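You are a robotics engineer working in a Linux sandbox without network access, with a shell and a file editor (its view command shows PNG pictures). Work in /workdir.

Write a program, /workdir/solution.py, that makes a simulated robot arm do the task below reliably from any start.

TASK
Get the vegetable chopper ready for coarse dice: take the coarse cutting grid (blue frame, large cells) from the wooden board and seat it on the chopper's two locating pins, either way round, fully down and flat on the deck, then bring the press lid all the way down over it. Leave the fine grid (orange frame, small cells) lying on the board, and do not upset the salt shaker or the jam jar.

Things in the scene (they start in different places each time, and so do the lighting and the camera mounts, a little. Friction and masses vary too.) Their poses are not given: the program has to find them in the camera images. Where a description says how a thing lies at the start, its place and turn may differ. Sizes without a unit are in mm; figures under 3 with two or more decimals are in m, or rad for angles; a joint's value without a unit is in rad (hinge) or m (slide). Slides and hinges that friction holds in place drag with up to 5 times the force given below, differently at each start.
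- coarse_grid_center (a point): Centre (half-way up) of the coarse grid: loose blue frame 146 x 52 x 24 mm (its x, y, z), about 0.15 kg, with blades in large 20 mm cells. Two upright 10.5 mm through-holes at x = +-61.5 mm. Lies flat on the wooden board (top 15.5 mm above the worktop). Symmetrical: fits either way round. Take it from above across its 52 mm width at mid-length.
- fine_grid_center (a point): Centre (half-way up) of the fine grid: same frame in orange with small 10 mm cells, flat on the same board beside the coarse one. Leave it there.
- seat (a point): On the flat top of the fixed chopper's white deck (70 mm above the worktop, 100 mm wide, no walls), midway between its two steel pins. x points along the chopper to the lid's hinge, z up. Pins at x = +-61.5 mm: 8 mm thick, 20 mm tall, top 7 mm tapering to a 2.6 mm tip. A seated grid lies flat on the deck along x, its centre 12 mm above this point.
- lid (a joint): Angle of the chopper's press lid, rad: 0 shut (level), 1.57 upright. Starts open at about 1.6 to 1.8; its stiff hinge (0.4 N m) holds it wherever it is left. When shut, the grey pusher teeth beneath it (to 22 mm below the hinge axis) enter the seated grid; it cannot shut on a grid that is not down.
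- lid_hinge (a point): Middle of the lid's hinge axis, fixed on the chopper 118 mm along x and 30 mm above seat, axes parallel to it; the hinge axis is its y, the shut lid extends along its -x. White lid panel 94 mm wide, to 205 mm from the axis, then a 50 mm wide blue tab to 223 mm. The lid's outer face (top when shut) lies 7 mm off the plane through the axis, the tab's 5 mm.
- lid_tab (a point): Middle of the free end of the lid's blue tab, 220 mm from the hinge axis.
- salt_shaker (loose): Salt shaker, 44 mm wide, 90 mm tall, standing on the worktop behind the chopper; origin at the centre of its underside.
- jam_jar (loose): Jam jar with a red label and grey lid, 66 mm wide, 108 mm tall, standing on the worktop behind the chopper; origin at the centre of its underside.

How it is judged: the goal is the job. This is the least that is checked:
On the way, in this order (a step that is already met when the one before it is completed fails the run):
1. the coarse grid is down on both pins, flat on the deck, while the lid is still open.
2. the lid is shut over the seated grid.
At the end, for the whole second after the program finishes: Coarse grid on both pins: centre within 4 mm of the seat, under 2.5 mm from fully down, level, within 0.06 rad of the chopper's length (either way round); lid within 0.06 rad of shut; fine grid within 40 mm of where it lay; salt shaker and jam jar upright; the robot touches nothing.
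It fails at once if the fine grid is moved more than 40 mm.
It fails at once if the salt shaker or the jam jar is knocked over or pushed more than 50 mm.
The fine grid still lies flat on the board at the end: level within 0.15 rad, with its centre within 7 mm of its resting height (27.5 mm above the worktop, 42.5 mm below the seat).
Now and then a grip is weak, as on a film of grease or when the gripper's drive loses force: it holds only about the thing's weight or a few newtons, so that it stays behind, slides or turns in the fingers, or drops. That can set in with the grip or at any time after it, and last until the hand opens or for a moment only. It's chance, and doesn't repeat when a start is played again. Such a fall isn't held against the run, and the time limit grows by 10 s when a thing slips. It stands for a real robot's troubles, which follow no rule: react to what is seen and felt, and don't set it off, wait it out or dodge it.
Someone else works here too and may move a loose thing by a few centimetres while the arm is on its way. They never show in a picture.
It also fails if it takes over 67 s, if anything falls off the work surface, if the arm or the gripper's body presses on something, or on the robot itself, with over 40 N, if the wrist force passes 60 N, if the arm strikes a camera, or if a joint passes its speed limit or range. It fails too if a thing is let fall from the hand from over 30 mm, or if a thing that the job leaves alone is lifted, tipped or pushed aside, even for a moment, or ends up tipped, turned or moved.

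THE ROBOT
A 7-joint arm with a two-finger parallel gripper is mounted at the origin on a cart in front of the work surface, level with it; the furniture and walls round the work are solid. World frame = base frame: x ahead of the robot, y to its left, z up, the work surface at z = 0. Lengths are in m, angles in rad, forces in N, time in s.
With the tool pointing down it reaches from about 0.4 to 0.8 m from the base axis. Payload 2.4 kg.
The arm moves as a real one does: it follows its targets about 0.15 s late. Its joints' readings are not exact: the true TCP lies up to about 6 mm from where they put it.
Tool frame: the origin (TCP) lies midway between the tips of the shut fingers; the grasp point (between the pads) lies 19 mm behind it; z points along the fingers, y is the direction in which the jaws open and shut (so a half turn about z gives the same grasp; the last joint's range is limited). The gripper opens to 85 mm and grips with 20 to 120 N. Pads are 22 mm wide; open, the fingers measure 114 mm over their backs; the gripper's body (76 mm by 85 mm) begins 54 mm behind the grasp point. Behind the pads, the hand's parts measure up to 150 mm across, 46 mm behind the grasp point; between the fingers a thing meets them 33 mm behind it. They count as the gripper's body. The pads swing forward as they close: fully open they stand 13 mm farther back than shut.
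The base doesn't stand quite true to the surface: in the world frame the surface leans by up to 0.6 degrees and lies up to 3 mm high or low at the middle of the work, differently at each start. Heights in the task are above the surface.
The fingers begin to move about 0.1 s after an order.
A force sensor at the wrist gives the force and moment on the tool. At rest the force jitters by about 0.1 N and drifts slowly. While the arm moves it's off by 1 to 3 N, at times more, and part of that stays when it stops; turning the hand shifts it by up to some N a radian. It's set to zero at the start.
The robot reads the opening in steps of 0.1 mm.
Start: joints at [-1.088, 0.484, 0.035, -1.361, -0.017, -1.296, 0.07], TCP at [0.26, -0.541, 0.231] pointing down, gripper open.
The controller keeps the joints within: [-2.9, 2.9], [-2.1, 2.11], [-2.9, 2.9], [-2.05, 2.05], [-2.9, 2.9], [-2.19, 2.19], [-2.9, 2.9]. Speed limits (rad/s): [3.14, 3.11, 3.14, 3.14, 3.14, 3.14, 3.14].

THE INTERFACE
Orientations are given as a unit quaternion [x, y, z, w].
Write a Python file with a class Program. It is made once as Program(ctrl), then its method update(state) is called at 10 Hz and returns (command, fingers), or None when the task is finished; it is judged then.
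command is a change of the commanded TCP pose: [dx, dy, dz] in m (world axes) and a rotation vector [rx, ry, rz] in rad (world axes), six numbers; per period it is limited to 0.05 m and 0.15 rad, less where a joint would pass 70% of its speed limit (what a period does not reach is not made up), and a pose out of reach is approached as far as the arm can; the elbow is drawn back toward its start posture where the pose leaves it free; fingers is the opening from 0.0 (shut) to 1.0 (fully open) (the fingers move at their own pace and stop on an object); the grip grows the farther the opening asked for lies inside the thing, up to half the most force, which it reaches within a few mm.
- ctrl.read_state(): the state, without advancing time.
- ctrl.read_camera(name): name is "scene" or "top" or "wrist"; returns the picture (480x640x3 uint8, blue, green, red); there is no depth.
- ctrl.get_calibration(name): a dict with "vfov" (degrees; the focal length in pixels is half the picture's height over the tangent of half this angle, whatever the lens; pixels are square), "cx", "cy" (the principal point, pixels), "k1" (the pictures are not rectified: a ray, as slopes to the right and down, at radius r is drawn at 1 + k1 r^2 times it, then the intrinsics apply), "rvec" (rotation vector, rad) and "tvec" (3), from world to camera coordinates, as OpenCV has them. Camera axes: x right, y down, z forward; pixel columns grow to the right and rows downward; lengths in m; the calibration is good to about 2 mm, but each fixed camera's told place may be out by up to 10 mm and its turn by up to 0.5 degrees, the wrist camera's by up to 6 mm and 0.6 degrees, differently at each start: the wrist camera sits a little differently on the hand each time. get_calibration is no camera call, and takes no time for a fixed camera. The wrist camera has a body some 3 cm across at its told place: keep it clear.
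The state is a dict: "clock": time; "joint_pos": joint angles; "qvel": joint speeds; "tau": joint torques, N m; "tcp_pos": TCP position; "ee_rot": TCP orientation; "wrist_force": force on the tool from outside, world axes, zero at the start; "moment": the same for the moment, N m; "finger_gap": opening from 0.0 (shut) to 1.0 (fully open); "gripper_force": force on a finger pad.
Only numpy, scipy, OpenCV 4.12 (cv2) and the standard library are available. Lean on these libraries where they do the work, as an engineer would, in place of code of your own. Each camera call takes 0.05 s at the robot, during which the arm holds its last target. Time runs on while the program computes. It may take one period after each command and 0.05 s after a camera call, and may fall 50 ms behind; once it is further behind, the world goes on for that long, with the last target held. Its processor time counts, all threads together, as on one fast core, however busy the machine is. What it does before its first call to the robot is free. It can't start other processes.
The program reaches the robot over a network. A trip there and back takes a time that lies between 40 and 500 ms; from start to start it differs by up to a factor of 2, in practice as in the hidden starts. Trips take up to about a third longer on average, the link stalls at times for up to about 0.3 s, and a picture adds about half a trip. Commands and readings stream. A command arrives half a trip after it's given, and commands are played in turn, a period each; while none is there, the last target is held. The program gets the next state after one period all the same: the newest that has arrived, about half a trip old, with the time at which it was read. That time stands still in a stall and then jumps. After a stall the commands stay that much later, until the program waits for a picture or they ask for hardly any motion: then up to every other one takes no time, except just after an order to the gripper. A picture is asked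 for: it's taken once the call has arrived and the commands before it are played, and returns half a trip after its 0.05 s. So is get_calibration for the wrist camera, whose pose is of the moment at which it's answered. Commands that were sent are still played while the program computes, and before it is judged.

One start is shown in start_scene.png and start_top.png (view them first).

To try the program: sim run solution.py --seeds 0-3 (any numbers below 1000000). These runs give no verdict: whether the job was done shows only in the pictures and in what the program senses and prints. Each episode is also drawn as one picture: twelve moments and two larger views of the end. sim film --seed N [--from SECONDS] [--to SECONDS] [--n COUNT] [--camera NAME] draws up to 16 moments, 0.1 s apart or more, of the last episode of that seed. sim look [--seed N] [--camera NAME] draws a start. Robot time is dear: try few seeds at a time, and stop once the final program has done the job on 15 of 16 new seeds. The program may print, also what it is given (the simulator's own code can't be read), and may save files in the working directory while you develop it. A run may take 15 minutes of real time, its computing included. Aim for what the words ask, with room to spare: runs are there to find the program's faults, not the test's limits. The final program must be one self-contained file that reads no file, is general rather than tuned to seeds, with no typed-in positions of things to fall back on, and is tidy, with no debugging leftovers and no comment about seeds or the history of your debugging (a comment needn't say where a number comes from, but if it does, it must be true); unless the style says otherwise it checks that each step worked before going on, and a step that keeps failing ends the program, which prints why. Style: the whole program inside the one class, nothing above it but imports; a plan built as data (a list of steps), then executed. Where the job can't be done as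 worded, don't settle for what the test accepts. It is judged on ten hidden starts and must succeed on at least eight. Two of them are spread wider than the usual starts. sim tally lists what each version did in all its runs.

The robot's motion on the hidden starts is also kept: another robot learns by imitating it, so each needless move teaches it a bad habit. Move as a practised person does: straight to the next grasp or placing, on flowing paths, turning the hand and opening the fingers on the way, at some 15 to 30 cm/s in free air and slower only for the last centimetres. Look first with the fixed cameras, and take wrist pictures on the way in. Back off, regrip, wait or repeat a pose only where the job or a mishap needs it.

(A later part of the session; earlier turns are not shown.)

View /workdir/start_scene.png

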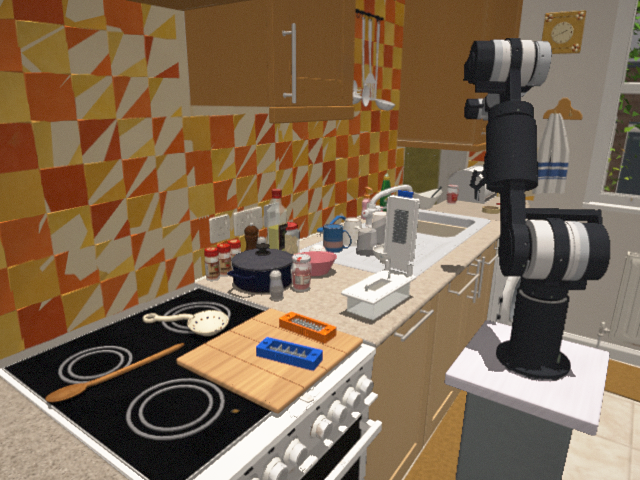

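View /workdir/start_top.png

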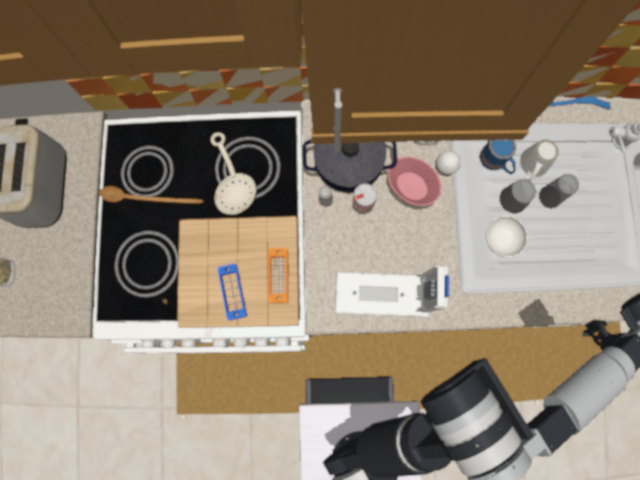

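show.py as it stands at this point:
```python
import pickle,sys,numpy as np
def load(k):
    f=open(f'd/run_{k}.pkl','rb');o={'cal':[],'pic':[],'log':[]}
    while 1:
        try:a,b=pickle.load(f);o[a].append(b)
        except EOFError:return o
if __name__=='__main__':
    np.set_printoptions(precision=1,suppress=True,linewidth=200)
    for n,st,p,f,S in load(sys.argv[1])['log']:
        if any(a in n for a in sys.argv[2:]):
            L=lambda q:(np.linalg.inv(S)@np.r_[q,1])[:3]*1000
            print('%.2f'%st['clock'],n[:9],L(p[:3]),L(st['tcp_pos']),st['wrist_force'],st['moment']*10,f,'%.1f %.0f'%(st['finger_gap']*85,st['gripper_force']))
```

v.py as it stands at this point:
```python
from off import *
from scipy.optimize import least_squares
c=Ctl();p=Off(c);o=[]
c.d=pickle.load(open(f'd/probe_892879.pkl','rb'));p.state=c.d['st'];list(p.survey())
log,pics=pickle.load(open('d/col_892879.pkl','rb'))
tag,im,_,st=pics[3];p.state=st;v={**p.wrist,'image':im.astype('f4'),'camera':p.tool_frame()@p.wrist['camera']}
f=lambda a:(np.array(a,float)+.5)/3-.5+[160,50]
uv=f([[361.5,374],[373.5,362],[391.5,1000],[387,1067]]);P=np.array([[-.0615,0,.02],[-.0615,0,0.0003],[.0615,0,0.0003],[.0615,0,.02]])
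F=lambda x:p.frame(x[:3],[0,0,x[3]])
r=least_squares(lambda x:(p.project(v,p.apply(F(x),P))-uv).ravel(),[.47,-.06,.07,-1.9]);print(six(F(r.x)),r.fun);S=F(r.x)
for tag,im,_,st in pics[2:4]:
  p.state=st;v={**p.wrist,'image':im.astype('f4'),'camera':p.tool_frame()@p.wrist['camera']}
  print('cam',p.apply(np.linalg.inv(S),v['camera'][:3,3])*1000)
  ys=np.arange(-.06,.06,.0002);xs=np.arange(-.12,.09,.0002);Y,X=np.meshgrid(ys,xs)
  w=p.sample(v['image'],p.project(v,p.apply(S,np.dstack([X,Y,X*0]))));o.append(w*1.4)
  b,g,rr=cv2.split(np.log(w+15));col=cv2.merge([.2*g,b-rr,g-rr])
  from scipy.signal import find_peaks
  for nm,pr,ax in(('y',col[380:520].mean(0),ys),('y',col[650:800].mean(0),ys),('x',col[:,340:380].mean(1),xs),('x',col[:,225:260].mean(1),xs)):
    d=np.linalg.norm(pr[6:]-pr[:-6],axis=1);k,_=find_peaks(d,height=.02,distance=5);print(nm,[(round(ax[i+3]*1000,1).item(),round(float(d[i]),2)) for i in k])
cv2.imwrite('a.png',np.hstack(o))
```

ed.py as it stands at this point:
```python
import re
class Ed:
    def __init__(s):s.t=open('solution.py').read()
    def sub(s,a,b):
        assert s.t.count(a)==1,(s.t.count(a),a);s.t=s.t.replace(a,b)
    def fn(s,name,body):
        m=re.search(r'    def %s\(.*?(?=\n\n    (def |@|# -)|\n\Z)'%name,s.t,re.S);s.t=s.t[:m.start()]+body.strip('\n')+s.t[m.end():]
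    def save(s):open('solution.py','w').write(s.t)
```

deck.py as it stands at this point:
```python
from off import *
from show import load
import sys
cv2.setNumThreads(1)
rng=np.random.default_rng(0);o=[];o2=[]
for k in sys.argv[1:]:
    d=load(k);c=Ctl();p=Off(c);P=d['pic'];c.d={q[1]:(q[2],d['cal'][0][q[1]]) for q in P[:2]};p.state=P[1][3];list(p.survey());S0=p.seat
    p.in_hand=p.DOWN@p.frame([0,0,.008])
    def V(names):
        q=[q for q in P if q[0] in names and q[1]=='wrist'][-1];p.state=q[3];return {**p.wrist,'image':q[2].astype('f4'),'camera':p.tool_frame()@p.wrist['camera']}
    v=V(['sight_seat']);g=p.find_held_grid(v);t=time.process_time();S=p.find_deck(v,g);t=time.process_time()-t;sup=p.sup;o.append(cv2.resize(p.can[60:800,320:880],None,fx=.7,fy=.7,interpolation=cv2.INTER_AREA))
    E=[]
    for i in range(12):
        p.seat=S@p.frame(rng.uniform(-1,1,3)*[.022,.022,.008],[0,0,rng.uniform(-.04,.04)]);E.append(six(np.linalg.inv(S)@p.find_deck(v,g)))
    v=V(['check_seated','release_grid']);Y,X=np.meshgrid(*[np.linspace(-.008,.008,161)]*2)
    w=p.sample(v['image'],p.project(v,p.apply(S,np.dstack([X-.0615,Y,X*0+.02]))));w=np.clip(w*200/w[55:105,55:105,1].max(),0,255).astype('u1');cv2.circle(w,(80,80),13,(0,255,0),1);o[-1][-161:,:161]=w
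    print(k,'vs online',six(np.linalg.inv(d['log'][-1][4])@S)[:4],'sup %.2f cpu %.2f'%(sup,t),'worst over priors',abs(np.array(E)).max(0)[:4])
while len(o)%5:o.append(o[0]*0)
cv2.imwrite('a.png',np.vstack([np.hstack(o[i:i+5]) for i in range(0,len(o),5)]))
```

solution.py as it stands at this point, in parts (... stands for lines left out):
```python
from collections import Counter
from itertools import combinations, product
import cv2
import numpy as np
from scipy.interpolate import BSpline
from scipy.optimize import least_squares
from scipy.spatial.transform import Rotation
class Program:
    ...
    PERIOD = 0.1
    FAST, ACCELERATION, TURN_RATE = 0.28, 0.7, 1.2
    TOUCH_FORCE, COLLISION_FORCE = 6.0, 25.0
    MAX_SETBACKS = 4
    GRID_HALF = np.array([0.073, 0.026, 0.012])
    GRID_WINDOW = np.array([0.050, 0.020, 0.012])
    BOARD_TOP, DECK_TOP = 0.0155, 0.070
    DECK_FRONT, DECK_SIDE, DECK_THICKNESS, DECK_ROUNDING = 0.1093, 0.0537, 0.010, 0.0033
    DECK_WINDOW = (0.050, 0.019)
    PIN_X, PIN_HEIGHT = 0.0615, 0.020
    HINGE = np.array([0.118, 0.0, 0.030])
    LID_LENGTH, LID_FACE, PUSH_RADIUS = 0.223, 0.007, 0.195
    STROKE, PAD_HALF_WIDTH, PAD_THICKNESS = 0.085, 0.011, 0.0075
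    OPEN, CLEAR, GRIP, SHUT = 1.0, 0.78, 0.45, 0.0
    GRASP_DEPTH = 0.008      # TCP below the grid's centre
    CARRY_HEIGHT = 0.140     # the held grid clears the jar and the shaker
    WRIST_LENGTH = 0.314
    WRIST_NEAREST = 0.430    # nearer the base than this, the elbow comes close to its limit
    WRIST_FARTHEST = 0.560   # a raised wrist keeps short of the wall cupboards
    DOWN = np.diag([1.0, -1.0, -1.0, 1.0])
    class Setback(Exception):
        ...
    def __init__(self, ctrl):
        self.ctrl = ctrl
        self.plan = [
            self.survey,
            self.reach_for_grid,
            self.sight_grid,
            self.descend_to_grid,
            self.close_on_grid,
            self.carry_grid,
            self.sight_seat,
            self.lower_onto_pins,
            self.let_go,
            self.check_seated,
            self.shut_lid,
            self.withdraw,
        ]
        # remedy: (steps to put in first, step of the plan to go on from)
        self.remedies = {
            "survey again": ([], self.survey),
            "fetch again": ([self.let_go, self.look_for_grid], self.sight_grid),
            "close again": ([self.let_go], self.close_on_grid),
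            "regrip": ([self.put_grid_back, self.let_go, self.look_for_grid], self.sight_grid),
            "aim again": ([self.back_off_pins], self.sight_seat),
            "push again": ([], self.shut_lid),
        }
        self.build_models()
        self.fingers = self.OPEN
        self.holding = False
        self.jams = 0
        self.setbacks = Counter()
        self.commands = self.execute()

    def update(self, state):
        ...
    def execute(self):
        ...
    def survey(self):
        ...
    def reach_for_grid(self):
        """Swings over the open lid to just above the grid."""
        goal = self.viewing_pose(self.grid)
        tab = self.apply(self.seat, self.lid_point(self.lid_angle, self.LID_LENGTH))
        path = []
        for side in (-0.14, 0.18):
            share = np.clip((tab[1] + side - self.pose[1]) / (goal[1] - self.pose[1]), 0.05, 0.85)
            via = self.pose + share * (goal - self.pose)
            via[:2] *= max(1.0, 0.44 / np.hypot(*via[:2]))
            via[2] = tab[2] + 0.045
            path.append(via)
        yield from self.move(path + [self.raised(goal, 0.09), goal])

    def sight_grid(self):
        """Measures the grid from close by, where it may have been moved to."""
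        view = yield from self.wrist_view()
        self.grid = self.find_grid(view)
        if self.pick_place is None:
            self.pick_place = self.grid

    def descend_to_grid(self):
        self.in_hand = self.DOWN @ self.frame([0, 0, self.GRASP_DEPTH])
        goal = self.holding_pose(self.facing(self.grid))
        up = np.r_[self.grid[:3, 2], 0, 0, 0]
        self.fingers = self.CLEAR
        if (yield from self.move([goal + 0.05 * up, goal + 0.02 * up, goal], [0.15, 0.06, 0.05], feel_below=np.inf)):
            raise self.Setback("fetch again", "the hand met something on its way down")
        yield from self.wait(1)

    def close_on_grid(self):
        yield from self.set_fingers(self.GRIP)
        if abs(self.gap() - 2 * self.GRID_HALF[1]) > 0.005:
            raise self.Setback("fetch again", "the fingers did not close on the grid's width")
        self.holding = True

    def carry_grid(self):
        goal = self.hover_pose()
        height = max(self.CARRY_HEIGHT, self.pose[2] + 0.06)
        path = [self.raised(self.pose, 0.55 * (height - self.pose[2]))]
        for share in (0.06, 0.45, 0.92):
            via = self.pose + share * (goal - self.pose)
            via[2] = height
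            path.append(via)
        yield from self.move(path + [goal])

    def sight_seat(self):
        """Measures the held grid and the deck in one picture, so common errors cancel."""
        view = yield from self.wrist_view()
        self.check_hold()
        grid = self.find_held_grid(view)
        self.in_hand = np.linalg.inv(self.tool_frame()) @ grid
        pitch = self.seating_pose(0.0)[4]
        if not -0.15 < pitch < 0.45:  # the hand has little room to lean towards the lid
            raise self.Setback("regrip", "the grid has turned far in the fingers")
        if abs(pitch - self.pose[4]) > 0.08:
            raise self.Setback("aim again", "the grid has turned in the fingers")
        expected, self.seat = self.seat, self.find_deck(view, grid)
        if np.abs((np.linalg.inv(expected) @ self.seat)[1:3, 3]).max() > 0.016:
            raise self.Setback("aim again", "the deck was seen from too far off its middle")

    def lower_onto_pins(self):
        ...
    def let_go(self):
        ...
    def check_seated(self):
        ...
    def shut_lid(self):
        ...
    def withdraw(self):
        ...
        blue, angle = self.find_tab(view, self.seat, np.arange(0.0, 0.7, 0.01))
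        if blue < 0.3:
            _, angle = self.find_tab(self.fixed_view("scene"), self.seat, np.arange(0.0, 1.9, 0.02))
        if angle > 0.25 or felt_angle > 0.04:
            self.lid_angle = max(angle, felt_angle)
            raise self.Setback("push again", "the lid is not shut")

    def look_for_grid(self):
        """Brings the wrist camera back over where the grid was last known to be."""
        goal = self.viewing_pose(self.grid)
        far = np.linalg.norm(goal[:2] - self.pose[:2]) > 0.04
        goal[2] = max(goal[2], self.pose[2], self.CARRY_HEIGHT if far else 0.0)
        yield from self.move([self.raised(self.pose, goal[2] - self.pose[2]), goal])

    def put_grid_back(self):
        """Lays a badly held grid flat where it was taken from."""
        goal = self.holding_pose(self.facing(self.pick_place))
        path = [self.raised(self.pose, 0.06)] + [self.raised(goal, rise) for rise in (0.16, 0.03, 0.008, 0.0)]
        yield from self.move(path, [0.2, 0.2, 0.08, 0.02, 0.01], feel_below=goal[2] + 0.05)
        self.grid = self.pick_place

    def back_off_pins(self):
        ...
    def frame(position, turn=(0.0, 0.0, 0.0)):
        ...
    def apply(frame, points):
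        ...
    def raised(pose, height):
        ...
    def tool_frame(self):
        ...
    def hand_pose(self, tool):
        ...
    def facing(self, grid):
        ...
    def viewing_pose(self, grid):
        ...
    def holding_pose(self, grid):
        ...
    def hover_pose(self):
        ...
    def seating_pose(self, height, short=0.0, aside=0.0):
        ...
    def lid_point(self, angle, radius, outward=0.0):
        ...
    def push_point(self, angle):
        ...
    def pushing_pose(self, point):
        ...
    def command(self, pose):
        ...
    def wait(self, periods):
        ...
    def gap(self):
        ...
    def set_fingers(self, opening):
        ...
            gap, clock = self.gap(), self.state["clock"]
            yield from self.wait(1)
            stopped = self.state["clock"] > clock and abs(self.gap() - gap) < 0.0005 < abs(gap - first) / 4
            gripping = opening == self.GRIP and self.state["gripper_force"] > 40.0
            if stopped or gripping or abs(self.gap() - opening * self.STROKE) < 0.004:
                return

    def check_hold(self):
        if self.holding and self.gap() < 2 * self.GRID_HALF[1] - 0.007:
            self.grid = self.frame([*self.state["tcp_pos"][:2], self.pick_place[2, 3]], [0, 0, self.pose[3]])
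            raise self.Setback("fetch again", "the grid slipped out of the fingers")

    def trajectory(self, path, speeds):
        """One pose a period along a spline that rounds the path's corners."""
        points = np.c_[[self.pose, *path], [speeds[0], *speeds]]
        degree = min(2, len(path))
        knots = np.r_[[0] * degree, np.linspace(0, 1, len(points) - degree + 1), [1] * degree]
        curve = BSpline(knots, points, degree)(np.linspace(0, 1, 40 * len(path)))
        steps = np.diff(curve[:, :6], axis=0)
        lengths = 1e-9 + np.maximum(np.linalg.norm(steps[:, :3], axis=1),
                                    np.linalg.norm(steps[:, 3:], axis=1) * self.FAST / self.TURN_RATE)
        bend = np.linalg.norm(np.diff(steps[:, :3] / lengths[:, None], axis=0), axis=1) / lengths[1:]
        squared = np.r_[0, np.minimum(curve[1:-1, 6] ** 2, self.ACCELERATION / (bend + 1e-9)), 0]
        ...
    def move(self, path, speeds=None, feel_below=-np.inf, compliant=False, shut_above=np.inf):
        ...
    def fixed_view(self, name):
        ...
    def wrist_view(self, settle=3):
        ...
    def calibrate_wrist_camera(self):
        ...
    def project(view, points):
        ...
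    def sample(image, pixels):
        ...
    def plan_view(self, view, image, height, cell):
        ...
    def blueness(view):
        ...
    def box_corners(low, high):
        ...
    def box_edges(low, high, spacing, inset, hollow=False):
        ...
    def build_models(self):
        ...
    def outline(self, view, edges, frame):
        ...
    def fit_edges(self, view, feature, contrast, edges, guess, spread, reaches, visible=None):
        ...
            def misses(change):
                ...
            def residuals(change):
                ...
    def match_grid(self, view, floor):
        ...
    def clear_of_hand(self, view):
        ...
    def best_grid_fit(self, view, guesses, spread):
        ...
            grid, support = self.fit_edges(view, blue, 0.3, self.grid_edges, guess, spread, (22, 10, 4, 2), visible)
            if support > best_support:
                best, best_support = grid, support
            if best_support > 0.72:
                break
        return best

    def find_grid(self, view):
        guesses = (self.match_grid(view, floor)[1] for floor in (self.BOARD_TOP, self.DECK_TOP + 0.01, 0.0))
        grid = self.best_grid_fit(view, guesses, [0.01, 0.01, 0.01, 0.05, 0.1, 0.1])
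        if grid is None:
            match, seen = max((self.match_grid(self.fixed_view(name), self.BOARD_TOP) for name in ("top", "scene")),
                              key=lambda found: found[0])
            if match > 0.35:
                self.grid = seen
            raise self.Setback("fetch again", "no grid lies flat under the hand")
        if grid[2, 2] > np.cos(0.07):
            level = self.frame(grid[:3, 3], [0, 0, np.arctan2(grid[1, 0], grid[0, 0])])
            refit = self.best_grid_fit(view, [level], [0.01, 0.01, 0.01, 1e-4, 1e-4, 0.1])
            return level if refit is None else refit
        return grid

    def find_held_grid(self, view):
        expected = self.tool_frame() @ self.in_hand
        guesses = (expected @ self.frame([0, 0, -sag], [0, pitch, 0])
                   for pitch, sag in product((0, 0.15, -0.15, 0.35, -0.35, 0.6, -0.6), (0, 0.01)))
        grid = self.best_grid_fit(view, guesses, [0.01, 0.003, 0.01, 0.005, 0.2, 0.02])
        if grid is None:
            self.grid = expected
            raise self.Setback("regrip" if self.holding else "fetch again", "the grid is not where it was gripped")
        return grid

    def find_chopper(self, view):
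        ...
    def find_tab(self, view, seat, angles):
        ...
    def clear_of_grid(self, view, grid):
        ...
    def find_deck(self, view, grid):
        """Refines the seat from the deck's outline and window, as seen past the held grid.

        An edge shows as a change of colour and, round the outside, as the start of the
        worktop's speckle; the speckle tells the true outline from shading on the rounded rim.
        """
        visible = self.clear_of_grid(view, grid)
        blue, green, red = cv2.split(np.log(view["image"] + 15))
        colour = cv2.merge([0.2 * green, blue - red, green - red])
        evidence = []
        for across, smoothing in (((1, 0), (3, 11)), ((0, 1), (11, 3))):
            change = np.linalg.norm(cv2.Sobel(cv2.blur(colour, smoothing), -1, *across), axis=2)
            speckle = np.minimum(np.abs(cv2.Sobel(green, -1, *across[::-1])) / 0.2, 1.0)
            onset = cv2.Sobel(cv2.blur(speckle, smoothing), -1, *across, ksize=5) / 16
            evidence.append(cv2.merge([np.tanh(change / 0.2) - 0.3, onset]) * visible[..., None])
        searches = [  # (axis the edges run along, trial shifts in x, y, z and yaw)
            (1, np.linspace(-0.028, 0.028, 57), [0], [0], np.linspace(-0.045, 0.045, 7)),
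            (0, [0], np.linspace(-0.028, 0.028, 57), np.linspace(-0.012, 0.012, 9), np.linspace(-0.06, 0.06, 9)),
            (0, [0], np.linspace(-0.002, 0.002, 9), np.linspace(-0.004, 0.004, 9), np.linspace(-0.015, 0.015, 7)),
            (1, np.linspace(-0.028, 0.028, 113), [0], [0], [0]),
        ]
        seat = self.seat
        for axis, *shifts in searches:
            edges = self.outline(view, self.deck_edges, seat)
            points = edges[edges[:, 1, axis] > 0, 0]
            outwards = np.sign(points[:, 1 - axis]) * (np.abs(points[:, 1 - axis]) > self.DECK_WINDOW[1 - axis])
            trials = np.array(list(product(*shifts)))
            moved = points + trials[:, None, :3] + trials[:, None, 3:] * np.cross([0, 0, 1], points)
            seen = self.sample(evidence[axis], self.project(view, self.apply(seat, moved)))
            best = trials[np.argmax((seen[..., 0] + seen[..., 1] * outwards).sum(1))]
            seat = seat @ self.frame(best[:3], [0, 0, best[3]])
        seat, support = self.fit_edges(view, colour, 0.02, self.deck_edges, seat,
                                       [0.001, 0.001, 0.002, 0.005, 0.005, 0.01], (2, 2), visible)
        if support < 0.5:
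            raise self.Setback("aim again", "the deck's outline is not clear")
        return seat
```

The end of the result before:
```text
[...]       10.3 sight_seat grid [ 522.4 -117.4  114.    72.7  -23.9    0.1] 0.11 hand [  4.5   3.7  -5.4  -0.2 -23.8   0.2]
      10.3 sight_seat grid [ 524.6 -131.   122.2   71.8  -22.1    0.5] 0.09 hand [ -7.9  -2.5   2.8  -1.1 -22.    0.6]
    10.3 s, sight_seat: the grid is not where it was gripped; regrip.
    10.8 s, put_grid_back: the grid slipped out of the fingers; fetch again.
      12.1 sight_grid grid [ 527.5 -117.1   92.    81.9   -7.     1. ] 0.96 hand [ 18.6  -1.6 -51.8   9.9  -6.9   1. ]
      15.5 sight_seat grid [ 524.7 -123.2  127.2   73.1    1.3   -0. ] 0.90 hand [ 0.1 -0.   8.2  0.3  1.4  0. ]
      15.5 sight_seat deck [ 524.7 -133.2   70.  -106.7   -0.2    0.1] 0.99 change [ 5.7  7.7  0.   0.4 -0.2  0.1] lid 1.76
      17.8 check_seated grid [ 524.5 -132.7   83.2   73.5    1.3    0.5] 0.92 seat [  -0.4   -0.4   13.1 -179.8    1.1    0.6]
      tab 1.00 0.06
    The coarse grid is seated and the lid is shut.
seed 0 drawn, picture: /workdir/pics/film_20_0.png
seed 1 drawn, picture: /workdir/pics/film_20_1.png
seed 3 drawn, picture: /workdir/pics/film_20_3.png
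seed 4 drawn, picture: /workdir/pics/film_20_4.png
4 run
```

```bash
cd /workdir; cat > v.py <<'E'
from show import *
import cv2
o=[]
for k,idx in((810939,(3,4,5)),(874566,(3,)),(881760,(3,4))):
    P=load(k)['pic'];print([p[0] for p in P]);o+=[P[i][2] for i in idx]
cv2.imwrite('b.png',np.vstack([np.hstack(o[:3]),np.hstack(o[3:])]))
a=cv2.imread('a.png');cv2.imwrite('c.png',cv2.resize(a[:360,1568:],None,fx=3,fy=3,interpolation=cv2.INTER_CUBIC))
E
python3 v.py; python3 show.py 810939 look desc close carry sight put | awk '$1>9.5 && $1<18'
```

View /workdir/b.png

View /workdir/c.png

```text
['survey', 'survey', 'sight_grid', 'sight_seat', 'sight_grid', 'sight_seat', 'sight_grid', 'sight_seat', 'check_seated', 'withdraw']
['survey', 'survey', 'sight_grid', 'sight_grid', 'sight_seat', 'check_seated', 'withdraw']
['survey', 'survey', 'sight_grid', 'sight_seat', 'sight_grid', 'sight_seat', 'check_seated', 'withdraw']
9.57 carry_gri [-163.9    9.5   69.8] [-259.3   13.9   72.8] [-0.2 -0.6 -0.6] [-0.1  0.1  0. ] 0.45 50.6 64
9.68 carry_gri [-136.6    8.7   69.1] [-232.    13.1   72.7] [-0.6 -0.9 -1. ] [-0. -0.  0.] 0.45 50.6 64
9.78 carry_gri [-109.3    7.8   67.8] [-202.4   12.2   72.7] [-0.7  0.1 -1.3] [-0.  0.  0.] 0.45 50.6 64
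9.88 carry_gri [-82.2   7.   65.5] [-177.4   11.5   72.6] [-0.2 -0.5 -1.5] [-0.1  0.  -0. ] 0.45 50.6 64
9.98 carry_gri [-55.2   6.1  62. ] [-147.8   10.7   72.3] [-0.2 -0.9 -2.8] [-0.1  0.  -0. ] 0.45 50.6 64
10.08 carry_gri [-32.3   5.4  57.5] [-120.5    9.3   71.4] [-0.   0.4 -1.7] [-0.2  0.2 -0. ] 0.45 51.1 38
10.18 carry_gri [-16.4   4.9  52.9] [-95.6   8.1  69.6] [-1.  -0.1 -0.1] [-0.1  0.1 -0. ] 0.45 53.5 0
10.28 carry_gri [-7.1  4.6 49.4] [-68.9   7.4  66.8] [ 0.3 -1.   0.2] [-0.3  0.   0. ] 0.45 53.5 0
10.38 carry_gri [-4.   4.5 48. ] [-43.1   6.6  62.3] [-0.4 -0.  -0.3] [-0.5  0.1  0. ] 0.45 53.0 0
10.48 sight_sea [-4.   4.5 48. ] [-24.7   5.7  57.8] [-0.9 -0.8 -0.6] [-0.5  0.   0.1] 0.45 39.4 0
10.58 sight_sea [-4.   4.5 48. ] [-12.7   5.   53.9] [ 0.  -0.7 -0.6] [-0.5 -0.   0. ] 0.45 38.3 0
10.68 sight_sea [-4.   4.5 48. ] [-7.   4.7 51.8] [-0.5 -0.7 -0.7] [-0.4  0.   0.1] 0.45 38.3 0
11.37 look_for_ [-1.3  4.5 48. ] [-3.9  4.4 48.7] [-0.3 -0.1 -0. ] [-0.1  0.   0. ] 0.78 66.1 0
11.47 look_for_ [ 5.5  4.5 48. ] [-3.9  4.5 48.7] [-0.4 -0.1 -0.3] [-0.1  0.1 -0. ] 0.78 66.2 0
11.54 look_for_ [ 8.3  4.4 48. ] [-3.9  4.5 48.7] [-0.4 -0.4 -0.2] [-0.1  0.  -0. ] 0.78 66.2 0
11.66 sight_gri [ 8.3  4.4 48. ] [-3.3  4.6 48.7] [-0.3 -0.1 -0.1] [0. 0. 0.] 0.78 66.2 0
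11.76 sight_gri [ 8.3  4.4 48. ] [-0.8  5.2 48.7] [-0.2  0.1 -0.5] [0.1 0.  0. ] 0.78 66.2 0
11.87 sight_gri [ 8.3  4.4 48. ] [ 4.2  5.2 48.7] [ 0.2 -0.3 -0.6] [-0.2  0.   0. ] 0.78 66.2 0
11.97 descend_t [ 3.5  4.5 47.3] [ 7.3  4.8 48.5] [-0.2 -0.4 -0.4] [-0.2 -0.  -0. ] 0.78 66.2 0
12.44 descend_t [-5.5  4.7 46. ] [ 8.6  4.3 48.7] [-0.2 -0.3 -0.2] [-0.1  0.   0. ] 0.78 66.2 0
12.54 descend_t [-20.    4.9  43.9] [ 7.7  4.6 48.7] [-0.3 -0.4 -0.2] [-0.4  0.1 -0. ] 0.78 66.2 0
12.63 descend_t [-34.8   5.2  41.7] [ 4.2  5.2 48. ] [ 0.1 -0.9 -0.1] [-0.5 -0.2  0. ] 0.78 66.2 0
12.74 descend_t [-49.5   5.4  39.5] [-4.7  4.8 46.1] [-0.1 -0.6 -0.4] [-0.4  0.   0. ] 0.78 66.2 0
12.84 descend_t [-64.2   5.6  37.2] [-17.7   4.8  44.3] [-0.6 -0.5 -0.2] [0. 0. 0.] 0.78 66.2 0
12.93 descend_t [-78.7   5.9  34.8] [-31.2   5.1  42.5] [ 0.3  0.4 -0.4] [ 0.1 -0.   0. ] 0.78 66.2 0
13.02 descend_t [-93.1   6.1  32.4] [-43.6   5.4  40.7] [ 0.2 -0.1  0. ] [ 0.3  0.1 -0. ] 0.78 66.2 0
13.14 descend_t [-107.4    6.4   29.9] [-62.1   5.7  37.8] [-0.1 -0.1 -0.3] [0.4 0.  0. ] 0.78 66.2 0
13.22 descend_t [-121.5    6.6   27.3] [-74.2   5.9  36.2] [-0.8 -0.4 -0.2] [0.5 0.1 0.1] 0.78 66.2 0
13.34 descend_t [-135.3    6.8   24.5] [-91.1   6.5  34.3] [-0.6 -0.5  0.9] [0.6 0.1 0.1] 0.78 66.2 0
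13.43 descend_t [-148.9    7.1   21.6] [-103.     6.7   32.3] [-0.6 -0.7  0.5] [0.7 0.1 0. ] 0.78 66.2 0
13.53 descend_t [-162.     7.3   18.4] [-118.     6.9   29.5] [-0.8 -0.6 -1.1] [0.9 0.1 0. ] 0.78 66.2 0
13.63 descend_t [-174.5    7.5   14.8] [-131.3    7.1   27. ] [-0.3 -0.5 -0.3] [1.  0.1 0. ] 0.78 66.2 0
13.74 descend_t [-185.7    7.7   10.3] [-145.9    7.3   23.9] [-0.5 -0.8  0.2] [1.  0.2 0. ] 0.78 66.2 0
13.82 descend_t [-190.6    7.8    5.7] [-156.9    7.3   21.1] [ 0.2 -1.   0.1] [ 1.2  0.1 -0. ] 0.78 66.2 0
13.94 descend_t [-189.2    7.9   -0.7] [-171.4    6.6   16.4] [-0.8 -0.1 -0.2] [ 1.4  0.2 -0. ] 0.78 66.2 0
14.03 descend_t [-187.3    7.9   -8.5] [-181.3    6.5   12.7] [-1.   0.6  0.1] [1.7 0.1 0. ] 0.78 66.2 0
14.13 descend_t [-185.7    8.   -15. ] [-188.5    6.9    8.2] [-0.9  0.7 -0. ] [1.8 0.2 0. ] 0.78 66.2 0
14.24 descend_t [-184.3    8.   -20.8] [-189.9    8.3    2.3] [-0.4 -0.1 -0.5] [1.6 0.2 0. ] 0.78 66.2 0
14.34 descend_t [-183.1    8.   -26. ] [-188.     8.9   -4.5] [ 0.1 -0.2 -0.4] [1.5 0.1 0. ] 0.78 66.2 0
14.44 descend_t [-182.3    8.   -29.1] [-185.7    8.2  -11.7] [-0.3 -0.2 -0.5] [1.4 0.2 0. ] 0.78 66.2 0
14.54 descend_t [-182.3    8.   -29.1] [-184.1    8.1  -18. ] [-0.5 -0.2 -0.3] [1.4 0.2 0. ] 0.78 66.2 0
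14.64 close_on_ [-182.3    8.   -29.1] [-182.8    8.1  -23.2] [-0.5 -0.6 -0.5] [1.4 0.2 0.1] 0.45 66.2 0
14.74 close_on_ [-182.3    8.   -29.1] [-181.9    8.1  -26.8] [-0.6  0.  -0.3] [1.4 0.1 0.1] 0.45 66.2 0
14.83 close_on_ [-182.3    8.   -29.1] [-181.8    7.9  -28.1] [-0.6 -0.4 -0.3] [1.4 0.2 0.1] 0.45 66.2 0
14.93 close_on_ [-182.3    8.   -29.1] [-182.     7.9  -28.3] [ 2.1  0.4 -0.2] [ 2.1 -1.7  0.5] 0.45 53.2 0
14.93 close_on_ [-182.3    8.   -29.1] [-182.     7.9  -28.3] [ 2.1  0.4 -0.2] [ 2.1 -1.7  0.5] 0.45 53.2 0
14.93 close_on_ [-182.3    8.   -29.1] [-182.     7.9  -28.3] [ 2.1  0.4 -0.2] [ 2.1 -1.7  0.5] 0.45 53.2 0
15.24 carry_gri [-182.3    8.   -25.9] [-182.1    7.9  -28. ] [-0.1  0.6  5. ] [ 0.9 -1.6 -0.6] 0.45 49.8 61
15.34 carry_gri [-182.2    8.   -16.4] [-182.1    7.9  -28. ] [0.1 0.4 4.9] [ 0.7 -1.7 -0.6] 0.45 49.8 61
15.43 carry_gri [-181.9    8.    -0.6] [-182.1    7.9  -28. ] [0.1 0.6 4.8] [ 0.9 -1.6 -0.6] 0.45 49.8 61
15.54 carry_gri [-180.7    8.    21.4] [-182.1    7.9  -28. ] [0.1 0.5 4.9] [ 0.9 -1.6 -0.6] 0.45 49.8 61
15.64 carry_gri [-178.3    8.    41.3] [-182.2    7.8  -27.8] [0.4 0.2 0.7] [ 1.8 -1.   0.1] 0.45 49.7 62
15.74 carry_gri [-174.2    7.9   54.7] [-182.     6.3  -25.4] [-0.  -0.3 -2.5] [ 2.2  0.4 -0. ] 0.45 49.7 62
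15.83 carry_gri [-165.5    7.7   63.7] [-181.7    6.3  -17. ] [-0.5 -0.3 -2.8] [2.2 0.3 0. ] 0.45 49.7 62
15.93 carry_gri [-150.2    7.4   69. ] [-181.6    7.1   -1. ] [-0.2 -0.6 -2. ] [2.2 0.1 0. ] 0.45 49.7 62
16.04 carry_gri [-127.7    7.    70. ] [-181.3    7.8   20.9] [-1.  -0.6 -1.9] [2.2 0.3 0. ] 0.45 49.7 62
16.12 carry_gri [-101.1    6.4   70. ] [-179.8    8.4   37. ] [-0.5 -0.3 -1.4] [2.1 0.2 0.1] 0.45 49.7 62
16.23 carry_gri [-74.5   5.9  70. ] [-175.9    8.5   52. ] [ 0.2 -0.  -0.5] [2.4 0.2 0. ] 0.45 49.7 62
16.34 carry_gri [-48.    5.4  69.5] [-165.6    8.1   63. ] [-0.2  0.  -1.5] [2.3 0.2 0.1] 0.45 49.7 62
16.43 carry_gri [-26.3   4.9  64.9] [-153.4    7.8   67.5] [-1.4  0.3 -1.3] [2.3 0.2 0.1] 0.45 49.7 62
16.54 carry_gri [-12.5   4.7  57.3] [-128.7    6.5   70.1] [-0.4 -0.  -1.1] [1.9 0.3 0. ] 0.45 49.7 62
16.63 carry_gri [-5.8  4.5 50.6] [-105.2    5.9   70.5] [-1.   0.1 -0.9] [1.4 0.1 0. ] 0.45 49.7 62
16.74 carry_gri [-4.   4.5 48. ] [-75.2   5.7  71.5] [ 0.2 -1.  -1.5] [ 0.7 -0.1  0.1] 0.45 49.7 62
16.83 sight_sea [-4.   4.5 48. ] [-51.    5.4  71.1] [ 0.6  0.2 -1.9] [0.2 0.  0.1] 0.45 49.7 62
16.94 sight_sea [-4.   4.5 48. ] [-27.5   4.8  66.7] [-0.4  0.2 -0.9] [-0.3 -0.1  0.1] 0.45 49.7 62
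17.04 sight_sea [-4.   4.5 48. ] [-13.1   3.6  59.9] [-0.2 -0.7 -1. ] [-0.5  0.   0.1] 0.45 49.7 62
17.14 put_grid_ [-4.3  4.5 51.5] [-5.8  3.1 53.6] [-0.1 -0.5 -2.4] [-0.5  0.  -0. ] 0.45 49.7 62
17.58 put_grid_ [-7.9  4.6 61.1] [-4.8  4.8 49.1] [-0.4 -0.2 -1.6] [ 0. -0.  0.] 0.45 49.7 62
17.69 put_grid_ [-19.9   5.1  72.9] [-4.6  4.8 49.2] [-0.1 -0.3 -1.4] [-0.1 -0.1  0. ] 0.45 49.7 62
17.79 put_grid_ [-37.4   5.9  82.2] [-5.1  4.1 51.4] [-0.1  0.1 -2.1] [-0. -0.  0.] 0.45 49.7 62
17.89 put_grid_ [-56.1   6.6  88.7] [-8.   4.  59.5] [-0.7 -0.9 -2.1] [-0.7  0.   0.1] 0.45 49.7 62
17.98 put_grid_ [-75.3   7.4  93.5] [-16.9   5.2  69.8] [ 0.  -1.3 -1.6] [-0.7  0.  -0. ] 0.45 49.7 62
```

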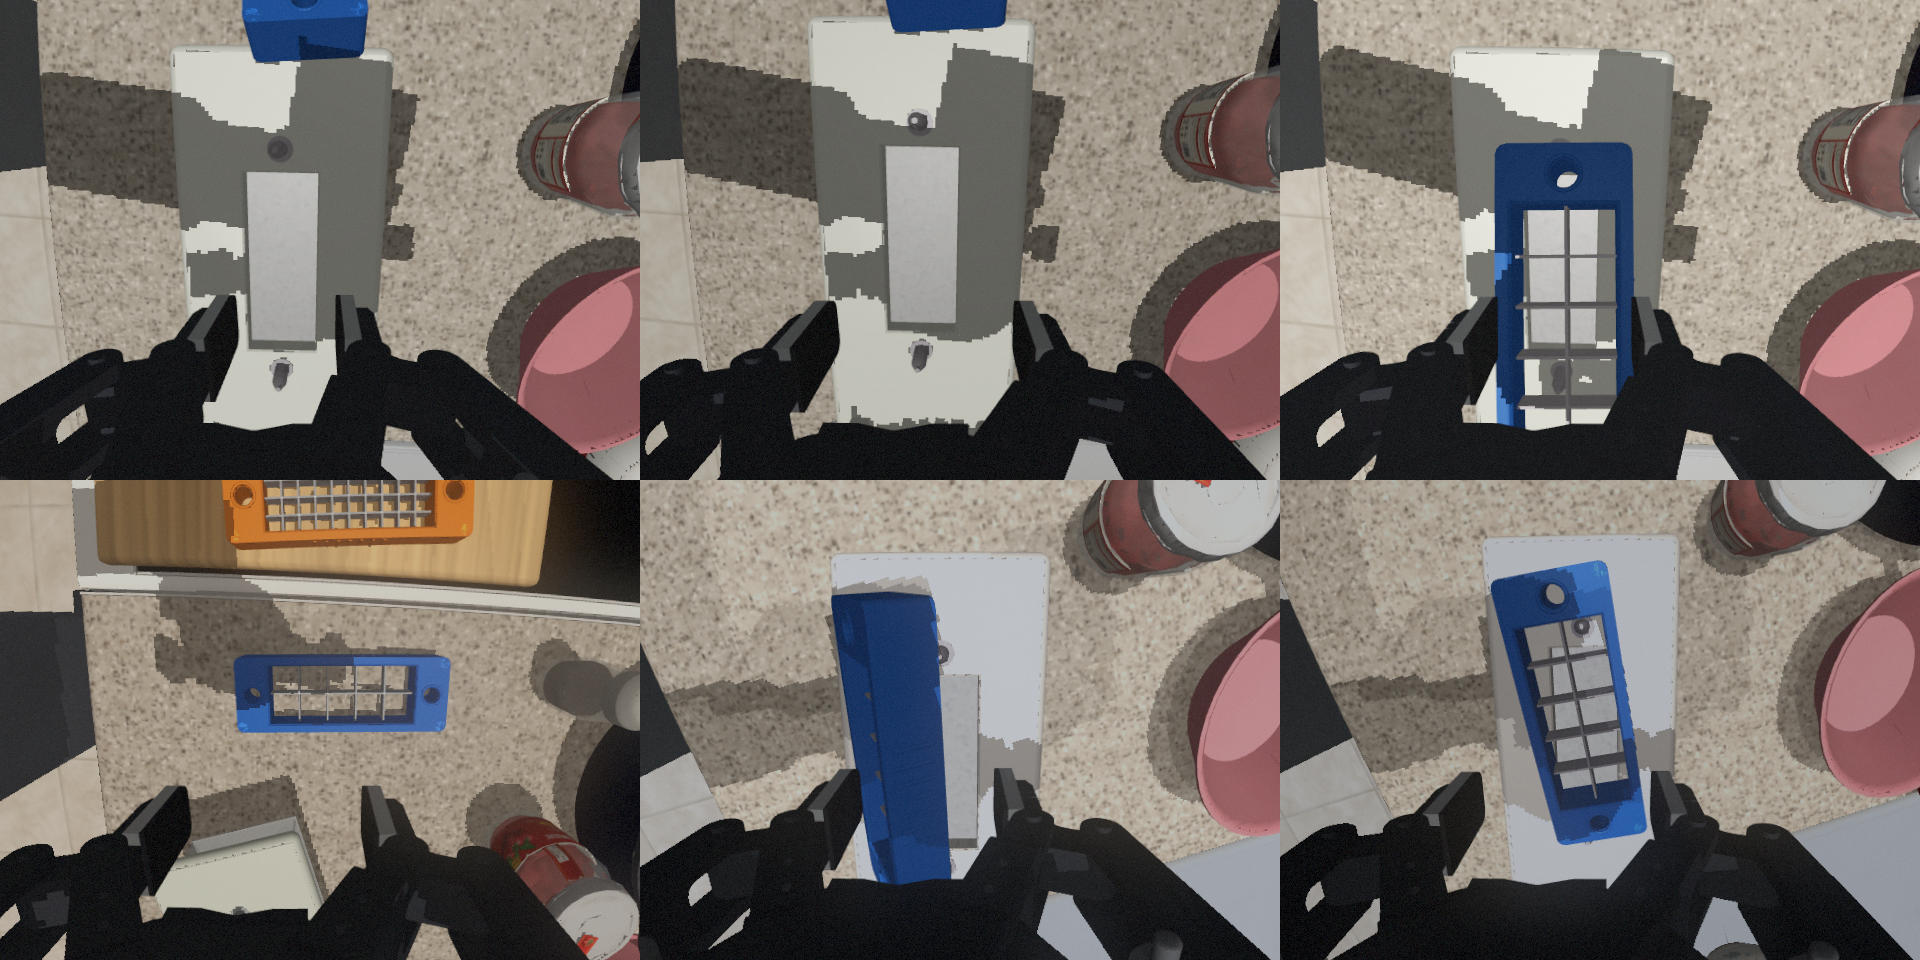

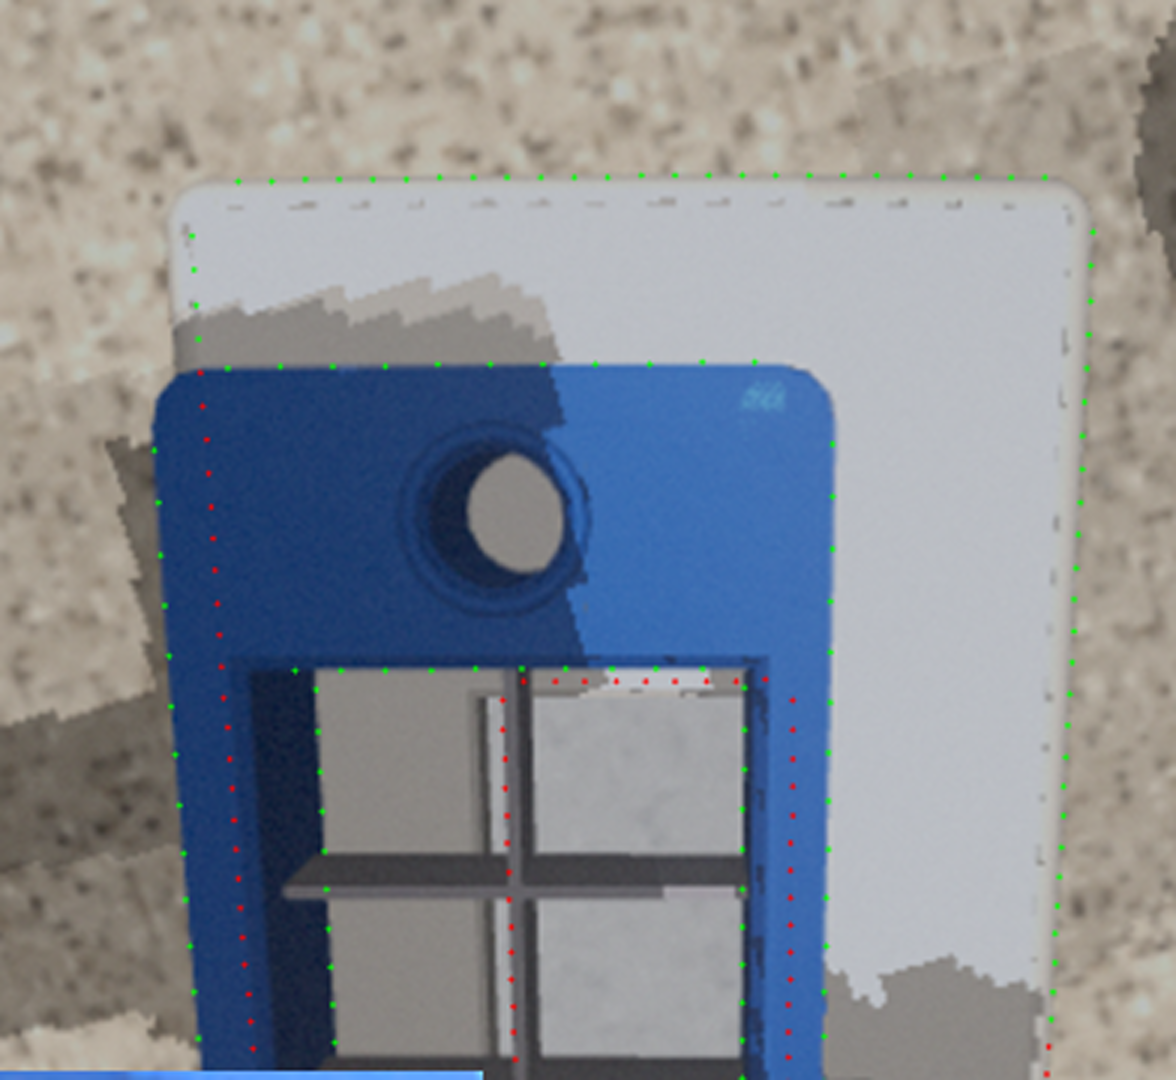

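```bash
cd /workdir; cat > e4.py <<'E'
from ed import Ed
e=Ed()
e.sub('''            "close again": ([self.let_go], self.close_on_grid),
''','''            "look again": ([self.look_for_grid], self.sight_grid),
''')
e.sub('''        yield from self.move(path + [self.raised(goal, 0.09), goal])
''','''        if (yield from self.move(path + [self.raised(goal, 0.09), goal])):
            raise self.Setback("look again", "the hand met something on its way to the grid")
''')
e.sub('''        yield from self.move(path + [goal])
''','''        if (yield from self.move(path + [goal])):
            raise self.Setback("aim again", "the grid met something on its way to the chopper")
''')
e.sub('''        self.grid = self.find_grid(view)
''','''        self.grid = self.find_grid(view)
        if np.linalg.norm(self.viewing_pose(self.grid)[:2] - self.pose[:2]) > 0.07:
            raise self.Setback("look again", "the grid lies at the edge of the picture")
''')
e.sub('''        self.holding = True
''','''        self.holding = True
        self.last_felt = self.state["tcp_pos"]
''')
e.fn("check_hold",'''
    def check_hold(self):
        """Notices a lost grid, and expects it under the place where the pads last felt it."""
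        if not self.holding:
            return
        if self.gap() < 2 * self.GRID_HALF[1] - 0.007:
            self.grid = self.frame([*self.last_felt[:2], self.pick_place[2, 3]], [0, 0, self.pose[3]])
            raise self.Setback("fetch again", "the grid slipped out of the fingers")
        if self.state["gripper_force"] > 1.0:
            self.last_felt = self.state["tcp_pos"]
''')
e.sub('''        expected, self.seat = self.seat, self.find_deck(view, grid)
        if np.abs((np.linalg.inv(expected) @ self.seat)[1:3, 3]).max() > 0.016:
            raise self.Setback("aim again", "the deck was seen from too far off its middle")
''','''        self.seat, both_sides = self.find_deck(view, grid)
        if not both_sides or abs(self.seat[2, 3] - self.DECK_TOP) > 0.016:
            self.seat[2, 3] = self.DECK_TOP
            raise self.Setback("aim again", "too little of the deck was seen to tell its height")
''')
e.sub('''outline is not clear")
        return seat
''','''outline is not clear")
        sides = [[[x, y, 0] for x in np.linspace(-0.1, 0.0, 26)] for y in (-self.DECK_SIDE, self.DECK_SIDE)]
        return seat, self.sample(visible, self.project(view, self.apply(seat, sides))).mean(1).min() > 0.35
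''')
e.sub('''from shading on the rounded rim.
''','''from shading on the rounded rim.
        Returns the seat and whether a fair length of both of the deck's sides was in view.
''')
e.fn("look_for_grid",'''
    def look_for_grid(self):
        """Brings the wrist camera over where the grid was last known to be, keeping short of the lid."""
        goal = self.viewing_pose(self.grid)
        goal[:2] -= self.seat[:2, 0] * max(self.apply(np.linalg.inv(self.seat), goal[:3])[0], 0.0)
        far = np.linalg.norm(goal[:2] - self.pose[:2]) > 0.04
        goal[2] = max(goal[2], self.pose[2], self.CARRY_HEIGHT if far else 0.0)
        yield from self.move([self.raised(self.pose, goal[2] - self.pose[2]), goal])
''')
e.fn("find_grid",'''
    def find_grid(self, view):
        """Fits the grid lying on the board or, after a fall, on the deck, on the worktop or aslant."""
        rests = ((self.BOARD_TOP, [0.0]), (self.DECK_TOP + 0.01, [0.0]), (0.0, [0.0]), (0.035, [0.45, -0.45]))
        matches = ((self.match_grid(view, floor)[1], slants) for floor, slants in rests)
        guesses = (flat @ self.frame([0, 0, 0], [0, slant, 0]) for flat, slants in matches for slant in slants)
        grid = self.best_grid_fit(view, guesses, [0.01, 0.01, 0.01, 0.05, 0.1, 0.1])
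        if grid is None:
            for other in (lambda: view, lambda: self.fixed_view("top"), lambda: self.fixed_view("scene")):
                match, seen = self.match_grid(other(), self.BOARD_TOP)
                if match > 0.3:
                    self.grid = seen
                    break
            raise self.Setback("look again", "no grid lies face up under the hand")
        if grid[2, 2] > np.cos(0.07):
            level = self.frame(grid[:3, 3], [0, 0, np.arctan2(grid[1, 0], grid[0, 0])])
            refit = self.best_grid_fit(view, [level], [0.01, 0.01, 0.01, 1e-4, 1e-4, 0.1])
            return level if refit is None else refit
        return grid
'''.replace('''for other in (lambda: view, lambda: self.fixed_view("top"), lambda: self.fixed_view("scene")):
                match, seen = self.match_grid(other(), self.BOARD_TOP)''','''for name in ("wrist", "top", "scene"):
                match, seen = self.match_grid(view if name == "wrist" else self.fixed_view(name), self.BOARD_TOP)''').replace("no grid lies face up under the hand","no grid that can be grasped lies under the hand"))
e.sub('''        if (yield from self.move([goal + 0.05 * up, goal + 0.02 * up, goal], [0.15, 0.06, 0.05], feel_below=np.inf)):
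''','''        path = [goal + height * up for height in (max(self.pose[2] - goal[2] - 0.02, 0.04), 0.035, 0.02, 0.0)]
        if (yield from self.move(path, [0.2, 0.12, 0.06, 0.05], feel_below=np.inf)):
''')
e.save()
E
python3 e4.py; sed -i 's/S=p.find_deck(v,g);/S=p.find_deck(v,g)[0];/; s/@p.find_deck(v,g)))/@p.find_deck(v,g)[0]))/' deck.py
cat >> inj.py <<'E'
    def find_deck(s,*a):
        S,b=super().find_deck(*a)
        k=int(abs(s.cal['top']['tvec'][0])*1e7)
        if CASES[k][0]=='jam' and not s.done:s.done=1;print('  inject 6 mm error');S=S@s.frame([0,.006,0])
        return S,b
E
(cat solution.py hook.py inj.py; echo "CASES={810939:('carry_grid',25,3,53.5),859384:('jam',1,0,0),573103:('lower_onto_pins',3,3,53.5),788574:('carry_grid',5,3,53.5)}") > dev.py; sim run dev.py --seeds 3,5,7,8
python3 - <<'E'
from show import *
for k,t,g in((964854,4.6,(.468,.395,.0275)),(810939,4.4,(.504,.431,.0275)),(788574,4.2,(.55,.235,.0275))):
    L=load(k)['log'];T=[l[1]['clock'] for l in L];print(k,np.interp(t,T,[np.linalg.norm(l[1]['tcp_pos']-g) for l in L]))
E
```

```text
seed 3: ran (27.9 s, 0.72 s of it while the program computed)
  peaks (forces smoothed over 0.04 s; joint_speed as a share of its limit): {'wrist_N': 18.7, 'joint_speed': 0.43}; upsets: ['coarse_grid was moved 25 mm at 4.3 s']
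  printed:
      0.0 survey other [-0.4  1.1 -4.2  0.1 -0.  -0. ] 0.61 
    id 810939
      5.6 sight_grid grid [494.5 459.3  20.4   1.9   0.4   0.7] 0.86 hand [  2.   28.5 -69.    1.9   0.5   0.7]
      5.6 sight_grid grid [494.6 459.3  20.9   1.8   0.    0. ] 0.89 hand [  2.1  28.5 -68.5   1.8   0.1  -0. ]
      inject carry_grid 9.8333
    10.9 s, sight_seat: the grid slipped out of the fingers; fetch again.
      12.7 sight_grid grid [510.4  48.9  39.5  96.4  29.7   0.7] 0.89 hand [  57.2    0.8 -101.4    2.3   29.8    0.7]
      17.4 sight_seat grid [ 518.8 -121.1  129.7   94.6    0.7    0.3] 0.88 hand [-0.9  0.1 10.2  0.3  0.7  0.4]
      17.4 sight_seat deck [ 510.4 -119.8   63.7  -87.    -0.    -0. ] 1.00 change [-6.  -3.7 -6.3 -1.2 -0.  -0. ] lid 1.72
      19.9 check_seated grid [ 510.5 -119.8   75.8   93.     0.6    0.2] 0.91 seat [   0.     0.1   12.1 -180.     0.6    0.2]
      tab 1.00 0.07
    The coarse grid is seated and the lid is shut.
seed 5: ran (22.04 s, 0.7 s of it while the program computed)
  peaks (forces smoothed over 0.04 s; joint_speed as a share of its limit): {'wrist_N': 28.12, 'joint_speed': 0.2}
  printed:
      0.0 survey other [ 3.5  2.3  1.2  0.7 -0.  -0. ] 0.76 
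    id 859384
      5.3 sight_grid grid [426.5 306.4  25.1 104.9   0.2   0.2] 0.99 hand [  8.    0.7 -64.2  -0.1   0.3   0.3]
      5.3 sight_grid grid [426.5 306.4  25.2 104.9   0.    0. ] 0.99 hand [  8.    0.6 -64.   -0.1   0.1   0.1]
      9.5 sight_seat grid [441.3  16.5 127.5  80.7   1.6   0. ] 0.92 hand [0.4 0.  8.4 0.3 1.7 0.1]
      9.5 sight_seat deck [435.1   8.7  65.8 -98.8   0.2  -0.1] 0.93 change [ 4.  -0.7 -4.2  0.9  0.2 -0.1] lid 1.80
      inject 6 mm error
    10.6 s, lower_onto_pins: the grid stuck 22 mm above the deck; aim again.
      11.5 sight_seat grid [445.5  10.5 122.6  81.3   0.1   0.1] 0.90 hand [0.3 0.  8.4 0.4 2.2 0.1]
      11.5 sight_seat deck [435.1   8.8  65.9 -98.7   0.5  -0.2] 0.93 change [-0.1 -6.1  0.1  0.1  0.2 -0. ] lid 1.80
      13.8 check_seated grid [435.3   9.4  78.6  81.2   0.5   0.3] 0.91 seat [ -0.7   0.1  12.7 179.9   1.    0.2]
      tab 1.00 0.07
    The coarse grid is seated and the lid is shut.
seed 7: ran (25.28 s, 1.09 s of it while the program computed)
  peaks (forces smoothed over 0.04 s; joint_speed as a share of its limit): {'wrist_N': 25.33, 'joint_speed': 0.19}
  printed:
      0.0 survey other [-1.1 -0.8 -2.9  0.1 -0.  -0. ] 0.62 
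    id 573103
      5.0 sight_grid grid [536.8 242.5  26.1 128.5   0.8   0.4] 0.98 hand [ 10.5   5.5 -62.5  -1.5   0.8   0.4]
      5.0 sight_grid grid [536.8 242.6  26.7 128.4   0.    0. ] 0.96 hand [ 10.5   5.4 -61.9  -1.6  -0.    0. ]
      9.2 sight_seat grid [ 488.5 -121.   126.2   84.7    0.7    0. ] 0.92 hand [0.8 0.1 8.  0.3 0.8 0. ]
      9.2 sight_seat deck [ 476.2 -127.6   66.6  -95.7    0.1   -0. ] 0.99 change [ 2.7 -6.6 -3.4 -0.1  0.1 -0. ] lid 1.73
      inject lower_onto_pins 9.6
    10.2 s, lower_onto_pins: the grid slipped out of the fingers; fetch again.
      11.3 sight_grid grid [ 462.9 -144.6   51.6   85.6    3.1   -6.5] 0.35 hand [-18.3  20.4 -35.8   1.5   3.2  -6.6]
      11.3 sight_grid grid [ 475.1 -127.8   78.9   84.5    0.4    0.3] 0.85 hand [-0.3 10.  -8.6  0.4  0.4  0.3]
      11.3 sight_grid grid [ 475.2 -127.8   79.    84.4    0.     0. ] 0.87 hand [-0.2 10.  -8.4  0.3  0.1 -0. ]
      14.8 sight_seat grid [ 481.7 -124.1  121.9   84.5    0.4    0.2] 0.91 hand [0.3 0.1 7.  0.1 0.5 0.2]
      14.8 sight_seat deck [ 476.  -128.1   66.6  -95.7    0.1    0. ] 1.00 change [ 0.6 -0.2 -0.   0.  -0.   0. ] lid 1.73
      17.2 check_seated grid [ 476.2 -128.4   78.6   84.3    0.4    0.2] 0.92 seat [  0.2   0.3  12.1 180.    0.5   0.2]
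      tab 1.00 0.07
    The coarse grid is seated and the lid is shut.
seed 8: ran (24.57 s, 0.77 s of it while the program computed)
  peaks (forces smoothed over 0.04 s; joint_speed as a share of its limit): {'wrist_N': 25.49, 'joint_speed': 0.49}; upsets: ['coarse_grid was moved 16 mm at 4.3 s']
  printed:
      0.0 survey other [-2.2 -1.1 -2.8  0.5 -0.  -0. ] 0.75 
    id 788574
      5.1 sight_grid grid [558.8 234.4  23.   31.2   0.8   0.5] 0.95 hand [ 27.5   7.  -65.8   1.2   0.8   0.6]
      5.1 sight_grid grid [558.7 234.2  23.5  31.1   0.    0. ] 0.96 hand [ 27.4   6.8 -65.3   1.1   0.1   0. ]
      inject carry_grid 7.2083
    7.8 s, carry_grid: the grid slipped out of the fingers; fetch again.
      9.3 sight_grid grid [563.4 219.   23.4  29.3   0.6  -0.5] 0.98 hand [   5.7  -13.4 -117.4  -17.2    0.7   -0.5]
      9.3 sight_grid grid [563.4 219.1  23.8  29.3   0.   -0. ] 0.98 hand [   5.8  -13.3 -117.1  -17.2    0.1    0. ]
      14.2 sight_seat grid [ 419.6 -106.7  126.8  102.9    0.9   -0.2] 0.92 hand [ 0.5  0.1  7.3  0.3  1.  -0.1]
      14.2 sight_seat deck [ 411.2 -109.4   67.4  -78.6    0.    -0.1] 0.95 change [-3.5 -3.6 -2.6 -1.3  0.  -0.1] lid 1.65
      16.6 check_seated grid [ 411.1 -109.3   79.6  101.5    0.5    0.4] 0.93 seat [  -0.1   -0.1   12.2 -179.9    0.6    0.3]
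      tab 1.00 0.05
    The coarse grid is seated and the lid is shut.
seed 3 drawn, picture: /workdir/pics/film_24_3.png
seed 5 drawn, picture: /workdir/pics/film_24_5.png
seed 7 drawn, picture: /workdir/pics/film_24_7.png
seed 8 drawn, picture: /workdir/pics/film_24_8.png
4 run
964854 0.19291849449340134
810939 0.2601879665768407
788574 0.20029654940834168
```

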